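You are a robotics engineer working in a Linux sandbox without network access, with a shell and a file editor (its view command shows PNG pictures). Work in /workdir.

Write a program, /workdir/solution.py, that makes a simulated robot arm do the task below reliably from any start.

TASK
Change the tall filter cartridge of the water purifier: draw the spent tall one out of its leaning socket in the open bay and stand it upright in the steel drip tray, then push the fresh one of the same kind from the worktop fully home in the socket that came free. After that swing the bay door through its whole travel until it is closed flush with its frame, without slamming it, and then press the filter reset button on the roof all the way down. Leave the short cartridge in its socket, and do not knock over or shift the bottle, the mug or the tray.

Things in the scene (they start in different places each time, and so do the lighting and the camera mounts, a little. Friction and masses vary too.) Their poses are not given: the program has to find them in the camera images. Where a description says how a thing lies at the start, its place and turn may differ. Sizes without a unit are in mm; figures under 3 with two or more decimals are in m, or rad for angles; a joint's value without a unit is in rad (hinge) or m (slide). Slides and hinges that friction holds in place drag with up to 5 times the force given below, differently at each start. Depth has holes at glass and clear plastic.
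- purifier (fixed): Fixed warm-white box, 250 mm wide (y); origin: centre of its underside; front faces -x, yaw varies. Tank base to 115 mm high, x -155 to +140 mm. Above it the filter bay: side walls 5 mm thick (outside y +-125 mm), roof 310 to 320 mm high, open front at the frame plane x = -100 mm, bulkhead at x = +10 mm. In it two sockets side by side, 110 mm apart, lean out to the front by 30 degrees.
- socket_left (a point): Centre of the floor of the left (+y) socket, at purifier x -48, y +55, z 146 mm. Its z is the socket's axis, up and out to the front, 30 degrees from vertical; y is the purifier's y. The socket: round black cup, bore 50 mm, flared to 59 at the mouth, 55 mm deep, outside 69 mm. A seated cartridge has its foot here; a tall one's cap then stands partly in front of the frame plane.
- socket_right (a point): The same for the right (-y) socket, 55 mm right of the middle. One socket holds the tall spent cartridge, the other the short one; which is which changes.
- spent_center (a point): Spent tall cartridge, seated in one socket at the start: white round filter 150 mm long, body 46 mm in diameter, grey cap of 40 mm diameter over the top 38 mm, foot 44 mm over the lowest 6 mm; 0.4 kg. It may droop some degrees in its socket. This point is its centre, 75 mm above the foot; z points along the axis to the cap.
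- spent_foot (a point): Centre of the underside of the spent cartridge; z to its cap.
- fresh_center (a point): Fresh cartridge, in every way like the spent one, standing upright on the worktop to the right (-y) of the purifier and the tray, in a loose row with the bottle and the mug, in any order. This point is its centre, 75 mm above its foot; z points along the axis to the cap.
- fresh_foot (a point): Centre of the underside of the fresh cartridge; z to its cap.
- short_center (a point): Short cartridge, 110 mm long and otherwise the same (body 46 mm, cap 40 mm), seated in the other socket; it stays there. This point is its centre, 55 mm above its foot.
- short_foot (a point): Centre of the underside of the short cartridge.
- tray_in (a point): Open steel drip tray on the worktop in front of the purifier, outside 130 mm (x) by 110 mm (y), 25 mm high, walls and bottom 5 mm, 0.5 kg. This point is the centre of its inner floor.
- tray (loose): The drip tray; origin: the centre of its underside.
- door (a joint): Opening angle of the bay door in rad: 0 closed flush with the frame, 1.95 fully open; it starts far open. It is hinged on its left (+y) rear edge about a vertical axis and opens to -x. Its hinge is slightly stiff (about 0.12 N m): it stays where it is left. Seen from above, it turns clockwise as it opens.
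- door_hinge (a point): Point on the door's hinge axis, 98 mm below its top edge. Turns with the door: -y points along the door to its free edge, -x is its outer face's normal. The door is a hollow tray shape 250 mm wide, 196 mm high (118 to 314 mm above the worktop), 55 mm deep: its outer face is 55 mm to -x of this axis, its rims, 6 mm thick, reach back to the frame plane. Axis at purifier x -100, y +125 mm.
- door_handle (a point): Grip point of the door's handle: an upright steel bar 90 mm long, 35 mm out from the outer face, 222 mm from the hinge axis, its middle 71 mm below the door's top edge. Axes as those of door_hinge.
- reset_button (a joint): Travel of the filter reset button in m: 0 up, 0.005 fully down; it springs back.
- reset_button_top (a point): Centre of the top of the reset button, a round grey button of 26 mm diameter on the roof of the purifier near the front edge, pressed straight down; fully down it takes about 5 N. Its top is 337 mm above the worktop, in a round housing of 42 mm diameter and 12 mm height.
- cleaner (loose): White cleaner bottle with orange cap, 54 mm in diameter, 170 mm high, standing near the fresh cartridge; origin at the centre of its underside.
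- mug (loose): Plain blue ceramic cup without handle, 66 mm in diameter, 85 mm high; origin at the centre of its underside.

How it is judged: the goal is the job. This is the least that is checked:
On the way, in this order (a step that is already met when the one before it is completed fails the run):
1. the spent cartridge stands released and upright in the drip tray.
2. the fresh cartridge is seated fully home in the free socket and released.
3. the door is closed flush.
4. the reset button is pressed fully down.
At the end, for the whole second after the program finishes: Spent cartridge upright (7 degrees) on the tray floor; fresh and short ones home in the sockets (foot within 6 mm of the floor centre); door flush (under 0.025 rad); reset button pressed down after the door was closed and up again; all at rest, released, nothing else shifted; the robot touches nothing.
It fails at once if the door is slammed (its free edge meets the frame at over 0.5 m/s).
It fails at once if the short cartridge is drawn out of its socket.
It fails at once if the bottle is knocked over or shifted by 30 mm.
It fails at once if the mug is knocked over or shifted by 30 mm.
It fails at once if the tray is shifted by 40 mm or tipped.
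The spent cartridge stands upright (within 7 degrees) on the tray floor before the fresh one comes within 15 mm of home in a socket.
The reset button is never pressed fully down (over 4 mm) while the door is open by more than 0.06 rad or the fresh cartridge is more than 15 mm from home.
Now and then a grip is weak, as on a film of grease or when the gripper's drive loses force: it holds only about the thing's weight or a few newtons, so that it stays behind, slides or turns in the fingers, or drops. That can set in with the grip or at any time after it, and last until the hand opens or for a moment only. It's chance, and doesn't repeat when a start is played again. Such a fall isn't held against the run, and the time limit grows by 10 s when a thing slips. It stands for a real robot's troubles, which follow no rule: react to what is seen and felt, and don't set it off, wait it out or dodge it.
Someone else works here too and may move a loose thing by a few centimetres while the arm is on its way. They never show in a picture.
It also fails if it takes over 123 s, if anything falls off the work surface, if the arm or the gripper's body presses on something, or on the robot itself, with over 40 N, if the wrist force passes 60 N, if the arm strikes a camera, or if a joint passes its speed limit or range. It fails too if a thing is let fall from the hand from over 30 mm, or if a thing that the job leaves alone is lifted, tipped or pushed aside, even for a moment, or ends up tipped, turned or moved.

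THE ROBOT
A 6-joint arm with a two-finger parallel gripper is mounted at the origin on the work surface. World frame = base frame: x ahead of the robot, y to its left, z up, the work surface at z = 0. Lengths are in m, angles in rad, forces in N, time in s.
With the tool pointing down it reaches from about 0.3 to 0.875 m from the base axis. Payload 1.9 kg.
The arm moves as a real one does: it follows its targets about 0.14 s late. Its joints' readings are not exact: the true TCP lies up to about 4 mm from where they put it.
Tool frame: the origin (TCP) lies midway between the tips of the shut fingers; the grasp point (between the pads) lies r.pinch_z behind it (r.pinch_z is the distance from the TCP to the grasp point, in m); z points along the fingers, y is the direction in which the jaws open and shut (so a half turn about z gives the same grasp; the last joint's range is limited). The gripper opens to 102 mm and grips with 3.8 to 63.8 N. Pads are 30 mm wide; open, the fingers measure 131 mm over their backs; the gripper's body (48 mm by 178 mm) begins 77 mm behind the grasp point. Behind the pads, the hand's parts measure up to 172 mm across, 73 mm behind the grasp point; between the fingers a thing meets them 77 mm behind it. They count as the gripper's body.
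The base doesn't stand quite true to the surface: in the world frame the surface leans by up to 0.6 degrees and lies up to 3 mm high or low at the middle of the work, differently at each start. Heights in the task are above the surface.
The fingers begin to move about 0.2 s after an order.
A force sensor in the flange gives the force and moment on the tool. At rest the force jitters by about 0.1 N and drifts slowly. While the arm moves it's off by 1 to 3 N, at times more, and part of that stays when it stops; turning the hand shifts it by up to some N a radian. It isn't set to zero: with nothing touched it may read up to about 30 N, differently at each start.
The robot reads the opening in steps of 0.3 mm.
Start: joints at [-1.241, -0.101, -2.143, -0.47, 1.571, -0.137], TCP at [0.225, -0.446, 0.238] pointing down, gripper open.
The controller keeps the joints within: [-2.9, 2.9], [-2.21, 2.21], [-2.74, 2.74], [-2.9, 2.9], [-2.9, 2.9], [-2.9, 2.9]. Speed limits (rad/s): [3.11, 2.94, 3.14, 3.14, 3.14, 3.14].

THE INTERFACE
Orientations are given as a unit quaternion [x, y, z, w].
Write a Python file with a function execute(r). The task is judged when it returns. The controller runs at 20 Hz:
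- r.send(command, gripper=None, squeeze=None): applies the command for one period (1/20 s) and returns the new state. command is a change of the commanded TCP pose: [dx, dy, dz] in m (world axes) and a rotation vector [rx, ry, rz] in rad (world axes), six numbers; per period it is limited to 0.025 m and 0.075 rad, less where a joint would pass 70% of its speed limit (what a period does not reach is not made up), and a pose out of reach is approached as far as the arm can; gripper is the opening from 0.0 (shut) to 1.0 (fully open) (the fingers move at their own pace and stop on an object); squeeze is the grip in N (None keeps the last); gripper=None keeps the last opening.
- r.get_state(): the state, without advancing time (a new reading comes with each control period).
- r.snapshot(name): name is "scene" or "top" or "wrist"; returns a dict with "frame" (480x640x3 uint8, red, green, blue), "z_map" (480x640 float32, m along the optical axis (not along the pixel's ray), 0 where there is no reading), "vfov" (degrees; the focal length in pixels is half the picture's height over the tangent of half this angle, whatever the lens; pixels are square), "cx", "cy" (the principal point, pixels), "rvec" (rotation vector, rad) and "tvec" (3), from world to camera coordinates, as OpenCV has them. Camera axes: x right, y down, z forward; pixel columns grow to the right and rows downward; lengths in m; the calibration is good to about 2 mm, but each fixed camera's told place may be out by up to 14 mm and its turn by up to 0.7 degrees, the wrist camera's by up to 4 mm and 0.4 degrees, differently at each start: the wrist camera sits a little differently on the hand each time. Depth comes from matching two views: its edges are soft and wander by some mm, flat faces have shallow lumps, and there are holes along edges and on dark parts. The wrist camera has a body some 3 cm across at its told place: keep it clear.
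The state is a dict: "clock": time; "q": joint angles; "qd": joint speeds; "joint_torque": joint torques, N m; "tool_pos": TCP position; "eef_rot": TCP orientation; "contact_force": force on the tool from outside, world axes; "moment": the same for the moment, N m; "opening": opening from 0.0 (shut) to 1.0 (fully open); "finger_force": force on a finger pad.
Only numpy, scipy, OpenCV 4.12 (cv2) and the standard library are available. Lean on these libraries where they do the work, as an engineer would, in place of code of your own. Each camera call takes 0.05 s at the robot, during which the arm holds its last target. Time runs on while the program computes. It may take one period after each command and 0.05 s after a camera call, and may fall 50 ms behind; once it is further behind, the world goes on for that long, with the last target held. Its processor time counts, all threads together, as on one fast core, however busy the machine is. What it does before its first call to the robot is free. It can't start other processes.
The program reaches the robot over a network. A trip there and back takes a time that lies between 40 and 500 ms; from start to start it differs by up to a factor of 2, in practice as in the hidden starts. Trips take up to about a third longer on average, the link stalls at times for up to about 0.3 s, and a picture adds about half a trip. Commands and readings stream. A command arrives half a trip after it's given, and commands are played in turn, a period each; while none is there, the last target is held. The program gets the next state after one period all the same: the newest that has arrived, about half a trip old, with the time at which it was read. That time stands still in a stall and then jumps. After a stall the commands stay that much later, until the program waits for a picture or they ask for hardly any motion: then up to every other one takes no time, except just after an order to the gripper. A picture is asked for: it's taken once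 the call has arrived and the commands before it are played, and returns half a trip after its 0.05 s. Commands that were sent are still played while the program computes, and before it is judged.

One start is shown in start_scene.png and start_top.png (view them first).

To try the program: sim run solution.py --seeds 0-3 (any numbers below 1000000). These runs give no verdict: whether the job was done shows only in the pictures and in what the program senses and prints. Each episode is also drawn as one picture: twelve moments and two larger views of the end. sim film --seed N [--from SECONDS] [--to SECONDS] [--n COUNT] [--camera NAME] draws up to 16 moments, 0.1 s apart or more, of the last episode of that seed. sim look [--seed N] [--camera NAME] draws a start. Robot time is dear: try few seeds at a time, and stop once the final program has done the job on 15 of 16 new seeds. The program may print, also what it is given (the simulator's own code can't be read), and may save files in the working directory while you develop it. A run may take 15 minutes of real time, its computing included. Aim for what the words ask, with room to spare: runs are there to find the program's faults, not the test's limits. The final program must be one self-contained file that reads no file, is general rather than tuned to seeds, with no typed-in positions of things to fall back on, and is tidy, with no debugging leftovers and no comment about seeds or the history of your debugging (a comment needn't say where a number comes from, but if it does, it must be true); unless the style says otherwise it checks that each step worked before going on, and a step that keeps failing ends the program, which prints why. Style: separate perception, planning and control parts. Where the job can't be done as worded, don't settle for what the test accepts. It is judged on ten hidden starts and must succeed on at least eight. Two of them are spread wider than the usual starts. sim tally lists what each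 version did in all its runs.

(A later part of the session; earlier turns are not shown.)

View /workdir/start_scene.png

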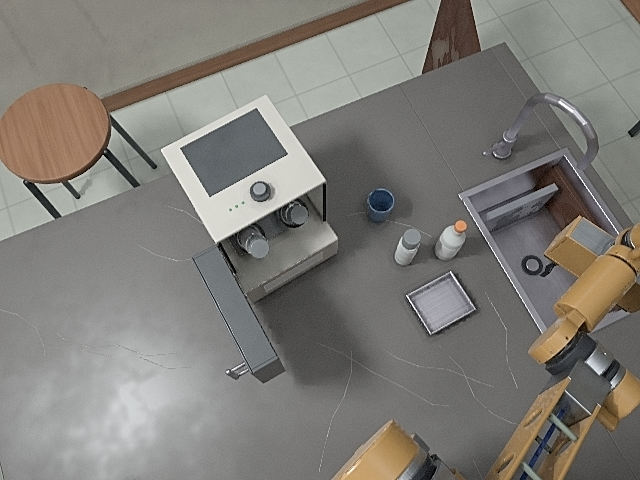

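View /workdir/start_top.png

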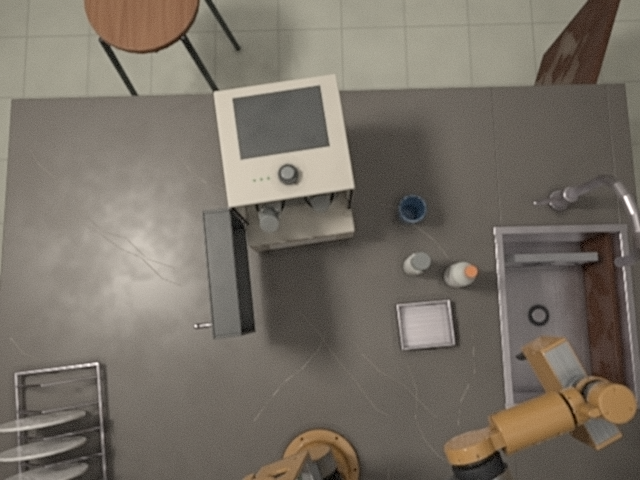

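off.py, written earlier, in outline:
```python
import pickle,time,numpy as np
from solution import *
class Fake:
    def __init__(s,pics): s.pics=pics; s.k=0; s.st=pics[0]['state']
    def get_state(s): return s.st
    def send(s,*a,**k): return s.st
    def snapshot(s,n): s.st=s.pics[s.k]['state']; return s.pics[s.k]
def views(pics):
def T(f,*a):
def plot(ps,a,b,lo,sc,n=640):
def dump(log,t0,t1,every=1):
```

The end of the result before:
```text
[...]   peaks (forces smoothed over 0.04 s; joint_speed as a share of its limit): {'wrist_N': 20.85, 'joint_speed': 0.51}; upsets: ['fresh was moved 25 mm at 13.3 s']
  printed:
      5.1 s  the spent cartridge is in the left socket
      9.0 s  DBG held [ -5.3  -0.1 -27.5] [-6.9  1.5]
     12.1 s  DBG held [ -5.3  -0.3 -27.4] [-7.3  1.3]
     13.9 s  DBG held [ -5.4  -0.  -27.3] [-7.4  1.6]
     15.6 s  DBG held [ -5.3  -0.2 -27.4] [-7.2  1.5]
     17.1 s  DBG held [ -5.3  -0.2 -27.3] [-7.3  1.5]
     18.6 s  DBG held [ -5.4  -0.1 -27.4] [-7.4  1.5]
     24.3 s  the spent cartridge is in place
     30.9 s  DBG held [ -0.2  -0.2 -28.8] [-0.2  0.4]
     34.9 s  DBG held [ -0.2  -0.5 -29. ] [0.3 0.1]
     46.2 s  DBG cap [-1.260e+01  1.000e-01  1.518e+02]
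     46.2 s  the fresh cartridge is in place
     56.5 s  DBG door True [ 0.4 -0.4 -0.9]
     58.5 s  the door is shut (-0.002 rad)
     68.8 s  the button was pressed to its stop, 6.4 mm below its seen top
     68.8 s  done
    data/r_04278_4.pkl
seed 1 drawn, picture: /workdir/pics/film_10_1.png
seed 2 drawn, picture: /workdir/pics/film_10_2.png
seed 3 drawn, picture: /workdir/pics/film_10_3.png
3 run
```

```bash
cd /workdir; cat > t5.py <<'E'
from off import *
import sys
for f in sys.argv[1:]:
    log,pics=pickle.load(open(f,'rb'))
    V=views(pics); F=refine_purifier(V[3],find_purifier(V[1]))
    print(f,[find_cap(V[3],socket_pose(F,s)) for s in SOCKET_FLOORS], find_door_angle(V[3],F))
    print([round(p['state']['q'][5],2) for p in pics])
dump(log,6.5,9.2,2)
sheet(pics,cols=5,sc=.6)
log,pics=pickle.load(open('data/r_00921_3.pkl','rb'))
dump(log,37,46.5,5);print(); dump(log,54,57,2);print(); dump(log,60,67,5)
E
python3 t5.py data/r_03475_2.pkl data/r_00921_3.pkl data/r_04278_4.pkl
```

View /workdir/pics/a.png

```text
data/r_03475_2.pkl [array([-0.013 , -0.0017,  0.1518]), array([-0.0011,  0.0015,  0.1091])] 1.7520000000000016
[np.float64(-0.14), np.float64(-0.14), np.float64(-0.18), np.float64(-0.18), np.float64(0.19), np.float64(-1.01), np.float64(-1.0), np.float64(-1.34), np.float64(-1.7), np.float64(-2.06), np.float64(-2.42), np.float64(-1.87), np.float64(-1.7), np.float64(-1.7), np.float64(0.19), np.float64(-0.22), np.float64(-0.16), np.float64(-0.16)]
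data/r_00921_3.pkl [array([-0.0145, -0.0004,  0.1522]), array([-0.0039,  0.0015,  0.1101])] 1.6260000000000012
[np.float64(-0.14), np.float64(-0.14), np.float64(-0.18), np.float64(0.08), np.float64(0.44), np.float64(1.67), np.float64(1.67), np.float64(2.03), np.float64(2.39), np.float64(2.76), np.float64(2.75), np.float64(1.63), np.float64(1.63), np.float64(1.63), np.float64(1.63), np.float64(0.44), np.float64(0.09), np.float64(0.07), np.float64(0.07)]
data/r_04278_4.pkl [array([-0.0146, -0.0015,  0.1522]), array([-0.0017,  0.0017,  0.1094])] 1.7120000000000015
[np.float64(-0.14), np.float64(-0.14), np.float64(-0.18), np.float64(-0.22), np.float64(0.22), np.float64(-0.95), np.float64(-0.95), np.float64(-1.29), np.float64(-1.65), np.float64(-2.01), np.float64(-2.37), np.float64(-1.85), np.float64(-1.68), np.float64(-1.68), np.float64(0.22), np.float64(-0.19), np.float64(-0.14), np.float64(-0.14)]
6.60 [533.8  83.2 291.2] [ 21.7   2.  -41. ] [3.8 0.7 2. ] [-0.03  0.4   0.02] 66.0 0.0 
6.70 [538.4  83.2 282.4] [ 18.8   2.1 -35.3] [3.5 1.  0.4] [-0.03  0.4   0.02] 66.0 0.0 
6.80 [543.3  83.2 273. ] [ 14.2   2.1 -26.6] [ 3.4  0.2 -0.3] [-0.02  0.42  0.02] 66.0 0.0 
6.88 [547.5  83.3 265.6] [ 10.1   2.  -19.2] [ 3.8  0.5 -0.3] [-0.02  0.4   0.03] 66.0 0.0 
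6.98 [551.9  83.6 257.2] [  5.7   1.8 -10.8] [4.2 0.5 0.3] [-0.03  0.4   0.  ] 66.0 0.0 
7.08 [554.8  83.8 251.3] [ 2.8  1.6 -4.9] [ 3.7 -0.3  0.4] [-0.03  0.41  0.01] 66.0 0.0 
7.16 [556.5  84.1 248.3] [ 1.1  1.2 -1.8] [ 3.9  0.1 -0. ] [-0.02  0.4   0.  ] 66.0 0.0 
7.28 [557.5  84.6 247.5] [ 0.1  0.8 -1. ] [ 4.1 -0.1  0.2] [-0.02  0.41  0.01] 66.0 0.0 
7.32 [557.6  84.6 247.8] [-0.   0.7 -1.3] [3.5 0.4 0. ] [-0.02  0.4   0.  ] 66.0 0.0 
7.47 [557.8  84.9 248.1] [-0.2  0.5 -1.7] [ 3.5  0.2 -0.2] [-0.02  0.42  0.01] 56.0 0.0 
7.59 [557.9  84.9 248.2] [-0.3  0.5 -1.8] [ 3.6 -0.2  0.6] [0.01 0.34 0.02] 39.3 54.6 
7.67 [557.9  84.9 248.2] [-1.   0.4 -0.6] [2.4 0.  2.4] [-0.04  0.43  0.01] 39.3 54.6 
7.79 [558.   84.9 248.2] [-2.6  0.4  2. ] [ 1.  -0.1  3.8] [-0.06  0.53  0.01] 39.3 54.6 
7.88 [558.1  84.9 248.2] [-5.   0.2  6. ] [ 0.2 -0.3  5.3] [-0.07  0.57  0.01] 39.3 54.6 
7.98 [558.1  84.9 248.2] [-7.5  0.1 10.1] [-0.4 -0.2  5.5] [-0.05  0.6   0.02] 39.3 54.6 
8.07 [558.1  84.9 248.2] [-9.  -0.  12.6] [ 0.1 -0.1  5.4] [-0.06  0.58  0.01] 39.3 54.6 
8.13 [558.   84.9 248.2] [-9.5 -0.1 13.7] [3.9 0.  0.5] [0.03 0.31 0.05] 39.3 54.6 
8.28 [555.7  84.9 249.9] [-7.2 -0.1 12.1] [ 7.8  1.4 -3.7] [ 0.12 -0.06  0.07] 39.3 54.6 
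8.34 [554.3  84.9 252.1] [-5.9 -0.1  9.9] [ 6.8 -0.1 -3.8] [-0.01  0.15  0.  ] 39.3 54.6 
8.47 [551.2  84.8 257.9] [-2.7 -0.   4. ] [ 4.7  0.4 -4.3] [-0.05  0.74  0.01] 39.3 54.6 
37.22 [548.6 110.  325.2] [ 11.2  -0.6 -20.9] [ -1.6  -2.2 -19.1] [0.28 0.69 0.  ] 39.3 55.0 
37.47 [554.8 109.4 314.3] [  5.3   0.1 -10.6] [ -0.9  -2.6 -19.4] [0.29 0.67 0.01] 39.3 55.0 
37.59 [558.1 108.9 306.2] [ 2.   0.5 -2.5] [ -0.6  -3.4 -18.6] [0.3  0.72 0.03] 39.3 55.0 
37.97 [560.4 108.6 304.6] [ 0.6  0.7 -2.5] [ -1.   -2.4 -18.6] [0.3  0.68 0.01] 39.3 55.0 
38.22 [560.3 108.8 304.7] [ 1.1  0.5 -3.3] [ -1.4  -3.  -19.1] [0.31 0.71 0.02] 39.3 55.0 
38.48 [561.2 109.  302.9] [ 0.7  0.3 -2.3] [ -1.4  -2.8 -19.3] [0.3  0.7  0.02] 39.3 55.0 
38.73 [561.5 109.  302.3] [ 1.3  0.2 -3.2] [ -1.3  -2.4 -18.9] [0.3  0.68 0.01] 39.3 55.0 
38.93 [562.1 109.1 301.7] [ 0.9  0.1 -3. ] [ -1.1  -2.4 -18.8] [0.3  0.69 0.03] 39.3 55.0 
39.23 [562.9 109.  299.5] [ 1.4  0.1 -3. ] [ -1.2  -2.4 -19. ] [0.31 0.69 0.01] 39.3 55.0 
39.46 [563.2 108.8 299.8] [ 1.1  0.3 -3.4] [ -1.3  -2.9 -19.5] [0.31 0.7  0.02] 39.3 55.0 
39.68 [564.2 108.6 297.5] [ 1.   0.4 -2.5] [ -1.4  -2.8 -19.3] [0.31 0.69 0.02] 39.3 55.0 
39.92 [564.5 108.6 297. ] [ 1.3  0.3 -3.2] [ -1.5  -2.5 -19.2] [0.31 0.67 0.01] 39.3 55.0 
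40.22 [565.5 108.5 295.6] [ 0.8  0.4 -2.6] [ -1.3  -3.2 -18.9] [0.31 0.69 0.03] 39.3 55.0 
40.47 [566.  108.5 294.4] [ 1.3  0.4 -3.1] [ -1.2  -2.5 -19.2] [0.31 0.68 0.01] 39.3 55.0 
40.67 [566.4 108.5 294.5] [ 1.   0.3 -3.3] [ -1.2  -2.4 -18.8] [0.31 0.69 0.01] 39.3 55.0 
40.98 [567.4 108.3 291.7] [ 1.   0.4 -2.3] [ -1.5  -2.1 -19.4] [0.31 0.7  0.02] 39.3 55.0 
41.23 [567.6 108.3 292. ] [ 3.3  0.2 -7. ] [ -1.5  -2.2 -18.7] [0.3  0.69 0.01] 39.3 55.0 
41.48 [568.7 108.2 289.7] [  6.5  -0.1 -12.2] [ -1.3  -2.1 -19.5] [0.31 0.69 0.01] 39.3 55.0 
41.73 [571.8 108.  284.8] [  7.6  -0.3 -15. ] [ -2.1  -1.8 -18.6] [0.34 0.71 0.02] 39.3 55.0 
41.98 [576.  107.5 276.8] [  7.1  -0.2 -14.8] [ -2.   -1.9 -19.2] [0.33 0.7  0.02] 39.3 55.0 
42.23 [579.7 107.3 270.6] [  6.2  -0.1 -14.4] [ -1.3  -2.6 -18.6] [0.35 0.7  0.04] 39.3 55.0 
42.48 [583.4 106.9 262.5] [ 2.8  0.2 -7.1] [ -1.2  -2.7 -19.3] [0.32 0.7  0.02] 39.3 55.0 
42.73 [585.9 106.7 256.6] [ 0.3  0.4 -1.2] [ -1.5  -2.4 -18.8] [0.33 0.68 0.02] 39.3 55.0 
42.96 [586.4 106.6 256.4] [-0.   0.5 -1.2] [ -2.  -3. -19.] [0.3  0.7  0.01] 39.3 55.0 
43.23 [586.4 106.6 256.4] [ 0.6  0.4 -2.3] [ -1.9  -2.7 -18.8] [0.31 0.68 0.01] 39.3 55.0 
43.47 [586.7 106.7 255.9] [ 0.5  0.3 -2.1] [ -1.3  -2.3 -18.3] [0.3  0.69 0.  ] 39.3 55.0 
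43.73 [587.1 106.6 254.7] [ 0.8  0.4 -2.1] [ -1.4  -2.2 -18.6] [0.3  0.69 0.01] 39.3 55.0 
43.80 [587.1 106.5 254.8] [ 0.8  0.4 -2.3] [ -1.2  -2.2 -18.6] [0.3  0.69 0.01] 39.3 55.0 
44.23 [587.8 106.5 253.4] [ 0.6  0.4 -2. ] [ -1.2  -2.5 -19.6] [0.32 0.7  0.03] 39.3 55.0 
44.48 [588.1 106.5 253.2] [ 0.6  0.4 -2.1] [ -1.4  -2.3 -18.9] [0.3  0.69 0.01] 39.3 55.0 
44.73 [589.  106.3 253.3] [-0.1  0.5 -2.7] [ -8.9  -3.3 -11.4] [-0.15  1.46 -0.3 ] 39.3 55.0 
44.96 [589.3 106.2 253.5] [-0.4  0.6 -2.8] [-11.7  -3.9  -9.3] [-0.27  1.73 -0.39] 39.3 55.0 
45.22 [589.8 106.1 253.8] [-0.8  0.7 -3.2] [-15.   -4.1  -6. ] [-0.43  2.11 -0.51] 39.3 55.1 
45.43 [589.7 106.4 252.7] [-1.1  0.5 -1.5] [ -1.4  -2.1 -15.8] [0.26 0.29 0.02] 64.0 0.0 
45.73 [589.5 106.4 252. ] [-7.9  1.2 11.7] [ -1.   -2.9 -16.2] [0.28 0.27 0.02] 66.0 0.0 
45.96 [588.4 106.3 251.8] [-19.3   2.4  33.6] [ -0.9  -2.4 -16.2] [0.26 0.28 0.02] 66.0 0.0 
46.22 [581.  106.4 265.5] [-24.3   3.4  41.5] [ -0.6  -2.7 -16.6] [0.28 0.27 0.01] 66.0 0.0 
46.48 [568.4 107.9 289.1] [-43.5   5.1  33.1] [ -0.5  -3.2 -15.6] [0.28 0.28 0.03] 66.0 0.0 

54.06 [513.1  15.3 286.3] [ 0.1  0.4 -0.6] [ -2.3  -2.1 -17.8] [0.19 0.22 0.  ] 0.3 0.6 
54.19 [513.2  15.3 286.4] [ 0.   0.4 -0.8] [ -2.4  -1.9 -18.2] [0.22 0.2  0.  ] 0.3 0.6 
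54.29 [513.3  15.3 286.5] [ 0.2  0.4 -0.8] [ -2.4  -2.3 -17.7] [ 0.16  0.23 -0.01] 0.3 0.7 
54.38 [513.4  15.2 286.5] [ 0.4  0.4 -0.8] [ -2.7  -2.6 -17.7] [ 0.07  0.26 -0.02] 0.3 0.8 
54.50 [513.4  15.2 286.5] [ 0.7  0.4 -0.8] [ -2.2  -1.8 -17.5] [0.25 0.19 0.01] 0.3 0.6 
54.60 [513.4  15.2 286.5] [ 0.7  0.4 -0.8] [ -2.3  -2.2 -17.8] [ 0.22  0.21 -0.01] 0.3 0.6 
54.65 [513.5  15.2 286.5] [ 0.7  0.4 -0.8] [ -2.4  -2.6 -17.6] [ 0.13  0.26 -0.01] 0.3 0.7 
54.80 [513.8  15.  286.5] [ 0.5  0.5 -0.8] [ -3.2  -3.3 -17. ] [-0.04  0.32 -0.03] 0.3 0.9 
54.87 [514.1  15.  286.5] [ 0.6  0.5 -0.8] [ -2.9  -3.3 -17.2] [ 0.01  0.29 -0.02] 0.3 0.8 
54.93 [514.3  15.  286.5] [ 0.6  0.5 -0.8] [ -3.1  -3.1 -17. ] [ 0.03  0.25 -0.02] 0.3 0.8 
55.08 [514.4  15.  286.5] [ 0.8  0.5 -0.8] [ -3.   -3.4 -17.1] [ 0.01  0.3  -0.02] 0.3 0.8 
55.18 [514.4  15.  286.5] [ 0.7  0.5 -0.8] [ -2.8  -3.1 -16.4] [ 0.03  0.29 -0.02] 0.3 0.8 
55.27 [514.6  14.9 286.5] [ 0.6  0.5 -0.8] [ -3.   -3.  -16.7] [ 0.02  0.28 -0.03] 0.3 0.8 
55.37 [514.9  14.9 286.5] [ 0.6  0.6 -0.8] [ -2.8  -3.1 -16.7] [ 0.04  0.25 -0.02] 0.3 0.8 
55.48 [515.1  14.9 286.5] [ 0.6  0.5 -0.8] [ -3.   -2.9 -16.5] [ 0.05  0.27 -0.02] 0.3 0.8 
55.56 [515.3  14.9 286.5] [ 0.7  0.5 -0.8] [ -2.8  -3.  -16.6] [ 0.06  0.26 -0.02] 0.3 0.8 
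55.67 [515.4  14.9 286.5] [ 0.7  0.6 -0.8] [ -2.9  -2.9 -16.8] [ 0.05  0.27 -0.01] 0.3 0.8 
55.77 [515.5  14.8 286.5] [ 0.6  0.6 -0.8] [ -3.   -2.8 -16.4] [ 0.05  0.27 -0.01] 0.3 0.8 
55.86 [515.7  14.8 286.5] [ 0.7  0.6 -0.8] [ -8.5  -3.1 -13.2] [0.08 1.38 0.03] 0.3 3.7 
55.86 [515.7  14.8 286.5] [ 0.8  0.6 -0.8] [ -8.5  -3.1 -13.2] [0.08 1.38 0.03] 0.3 3.7 
56.08 [515.7  14.8 286.4] [ 0.   0.7 -0.8] [-19.4  -2.8  -8.5] [0.17 3.47 0.11] 0.3 9.1 
56.20 [515.7  14.8 286.5] [-3.5  1.1 -0.7] [-21.3  -2.4  -7.5] [0.18 3.8  0.11] 0.3 10.0 
56.30 [515.7  14.8 286.4] [-9.2  1.7 -0.7] [-23.3  -2.5  -6.7] [0.2  4.17 0.13] 0.3 11.0 
56.38 [515.7  14.8 286.4] [-14.9   2.4  -0.7] [-25.5  -2.4  -5.3] [0.23 4.62 0.15] 0.3 12.2 
56.48 [515.7  14.8 286.4] [-18.5   2.8  -0.7] [-26.2  -2.5  -5. ] [0.24 4.74 0.15] 0.3 12.5 
56.55 [515.5  14.9 286.5] [-19.    2.8  -0.9] [ -0.4  -1.8 -16.8] [ 0.28 -0.09 -0.01] 0.3 0.0 
56.65 [513.1  15.3 286.6] [-16.3   2.3   5.1] [  0.   -1.5 -16.8] [ 0.27 -0.08  0.01] 0.3 0.0 
56.80 [504.7  16.2 287. ] [-7.5  1.4 18.5] [ -0.4  -2.6 -17.4] [ 0.28 -0.05 -0.  ] 0.3 0.0 
56.90 [499.9  16.8 287.6] [-2.1  0.8 39.9] [ -0.1  -1.6 -18.3] [ 0.29 -0.03  0.  ] 0.3 0.0 
56.98 [497.8  17.1 287.7] [ 2.7  2.3 66.4] [  0.   -2.1 -17.1] [ 0.29 -0.04  0.02] 0.3 0.0 

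60.07 [635.   47.6 354.5] [-0.1  0.5 -3.5] [ -0.8  -1.9 -16.9] [ 0.28 -0.05 -0.01] 0.3 0.0 
60.32 [635.   47.6 354.3] [ -0.1   0.5 -10. ] [ -1.2  -2.1 -16.7] [ 0.28 -0.06 -0.01] 0.3 0.0 
60.53 [635.   47.6 352.1] [-0.2  0.5 -9.6] [ -1.1  -1.7 -16.6] [ 0.27 -0.06 -0.01] 0.3 0.0 
60.81 [634.9  47.6 344.8] [-0.   0.5 -2.3] [ -0.2  -2.1 -17.1] [ 0.28 -0.05  0.  ] 0.3 0.0 
61.01 [634.9  47.6 343.3] [-0.1  0.5 -0.8] [ -0.8  -2.1 -17. ] [ 0.27 -0.06 -0.01] 0.3 0.0 
61.31 [635.   47.6 343.3] [-0.2  0.5 -1.8] [ -0.9  -2.2 -16.9] [ 0.29 -0.05  0.  ] 0.3 0.0 
61.53 [635.   47.6 343.1] [-0.1  0.5 -1.7] [ -1.   -2.3 -16.8] [ 0.29 -0.06 -0.01] 0.3 0.0 
61.77 [635.   47.5 342.4] [-0.1  0.5 -1.7] [ -1.2  -2.2 -16.8] [ 0.28 -0.07 -0.01] 0.3 0.0 
62.04 [635.   47.6 342.1] [-0.2  0.5 -1.8] [ -0.9  -2.1 -16.9] [ 0.28 -0.06 -0.  ] 0.3 0.0 
62.31 [635.   47.6 341.5] [-0.2  0.5 -1.6] [ -2.   -1.5 -15. ] [0.3  0.2  0.01] 0.3 0.7 
62.57 [635.   47.6 341.2] [-0.2  0.5 -1.7] [ -1.8  -1.7 -15. ] [0.31 0.21 0.01] 0.3 0.8 
62.82 [635.   47.6 340.7] [-0.2  0.5 -1.6] [ -1.6  -2.  -14.6] [0.34 0.2  0.  ] 0.3 1.0 
63.06 [635.   47.6 340.3] [-0.2  0.5 -1.7] [ -1.9  -1.6 -14.1] [ 0.34  0.22 -0.01] 0.3 1.2 
63.31 [635.   47.6 339.8] [-0.2  0.5 -1.7] [ -1.5  -1.5 -14.3] [0.37 0.22 0.01] 0.3 1.3 
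63.54 [635.   47.6 339.4] [-0.2  0.5 -1.7] [ -1.4  -1.6 -13.5] [0.39 0.25 0.01] 0.3 1.5 
63.81 [635.   47.6 338.8] [-0.2  0.5 -1.7] [ -1.7  -1.5 -13.3] [0.41 0.25 0.  ] 0.3 1.6 
64.06 [635.   47.6 338.4] [-0.2  0.5 -1.7] [ -1.7  -1.6 -13.3] [0.39 0.24 0.  ] 0.3 1.8 
64.32 [635.   47.6 337.9] [-0.2  0.5 -1.7] [ -1.6  -1.9 -12.7] [0.38 0.24 0.01] 0.3 2.0 
64.55 [635.   47.6 337.6] [-0.2  0.5 -1.7] [ -1.7  -1.9 -12.8] [0.4  0.24 0.02] 0.3 2.1 
64.78 [635.   47.6 337.1] [-0.2  0.5 -1.8] [ -1.8  -1.6 -11.7] [0.41 0.25 0.01] 0.3 2.3 
65.06 [635.   47.6 336.7] [-0.2  0.5 -1.7] [ -1.7  -1.9 -11.6] [0.42 0.27 0.02] 0.3 2.4 
65.31 [635.1  47.6 336.6] [-0.3  0.5 -1.8] [-7.  -1.4 -6.8] [0.45 1.34 0.05] 0.3 4.8 
65.53 [635.1  47.6 336.5] [-0.3  0.4 -1.8] [-10.2  -1.6  -4. ] [0.48 2.04 0.04] 0.3 6.3 
65.78 [635.2  47.6 336.6] [-0.3  0.4  5.3] [-11.4  -1.4  -2.8] [0.48 2.32 0.04] 0.3 6.8 
66.03 [635.2  47.6 336.6] [-0.3  0.5 26.5] [-11.5  -1.6  -2.8] [0.48 2.39 0.04] 0.3 7.0 
66.29 [634.9  47.6 341.8] [-0.1  0.4 29.7] [  1.1  -1.8 -16.5] [ 0.25 -0.3  -0.  ] 0.3 0.5 
66.56 [635.2  47.6 365.3] [-31.    3.3  22.6] [ -0.7  -1.4 -17.3] [ 0.27 -0.06  0.  ] 0.3 0.0 
66.78 [634.4  47.6 371.9] [-76.    7.3  29.3] [ -0.2  -1.4 -17.6] [ 0.29 -0.09 -0.01] 0.3 0.0
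```

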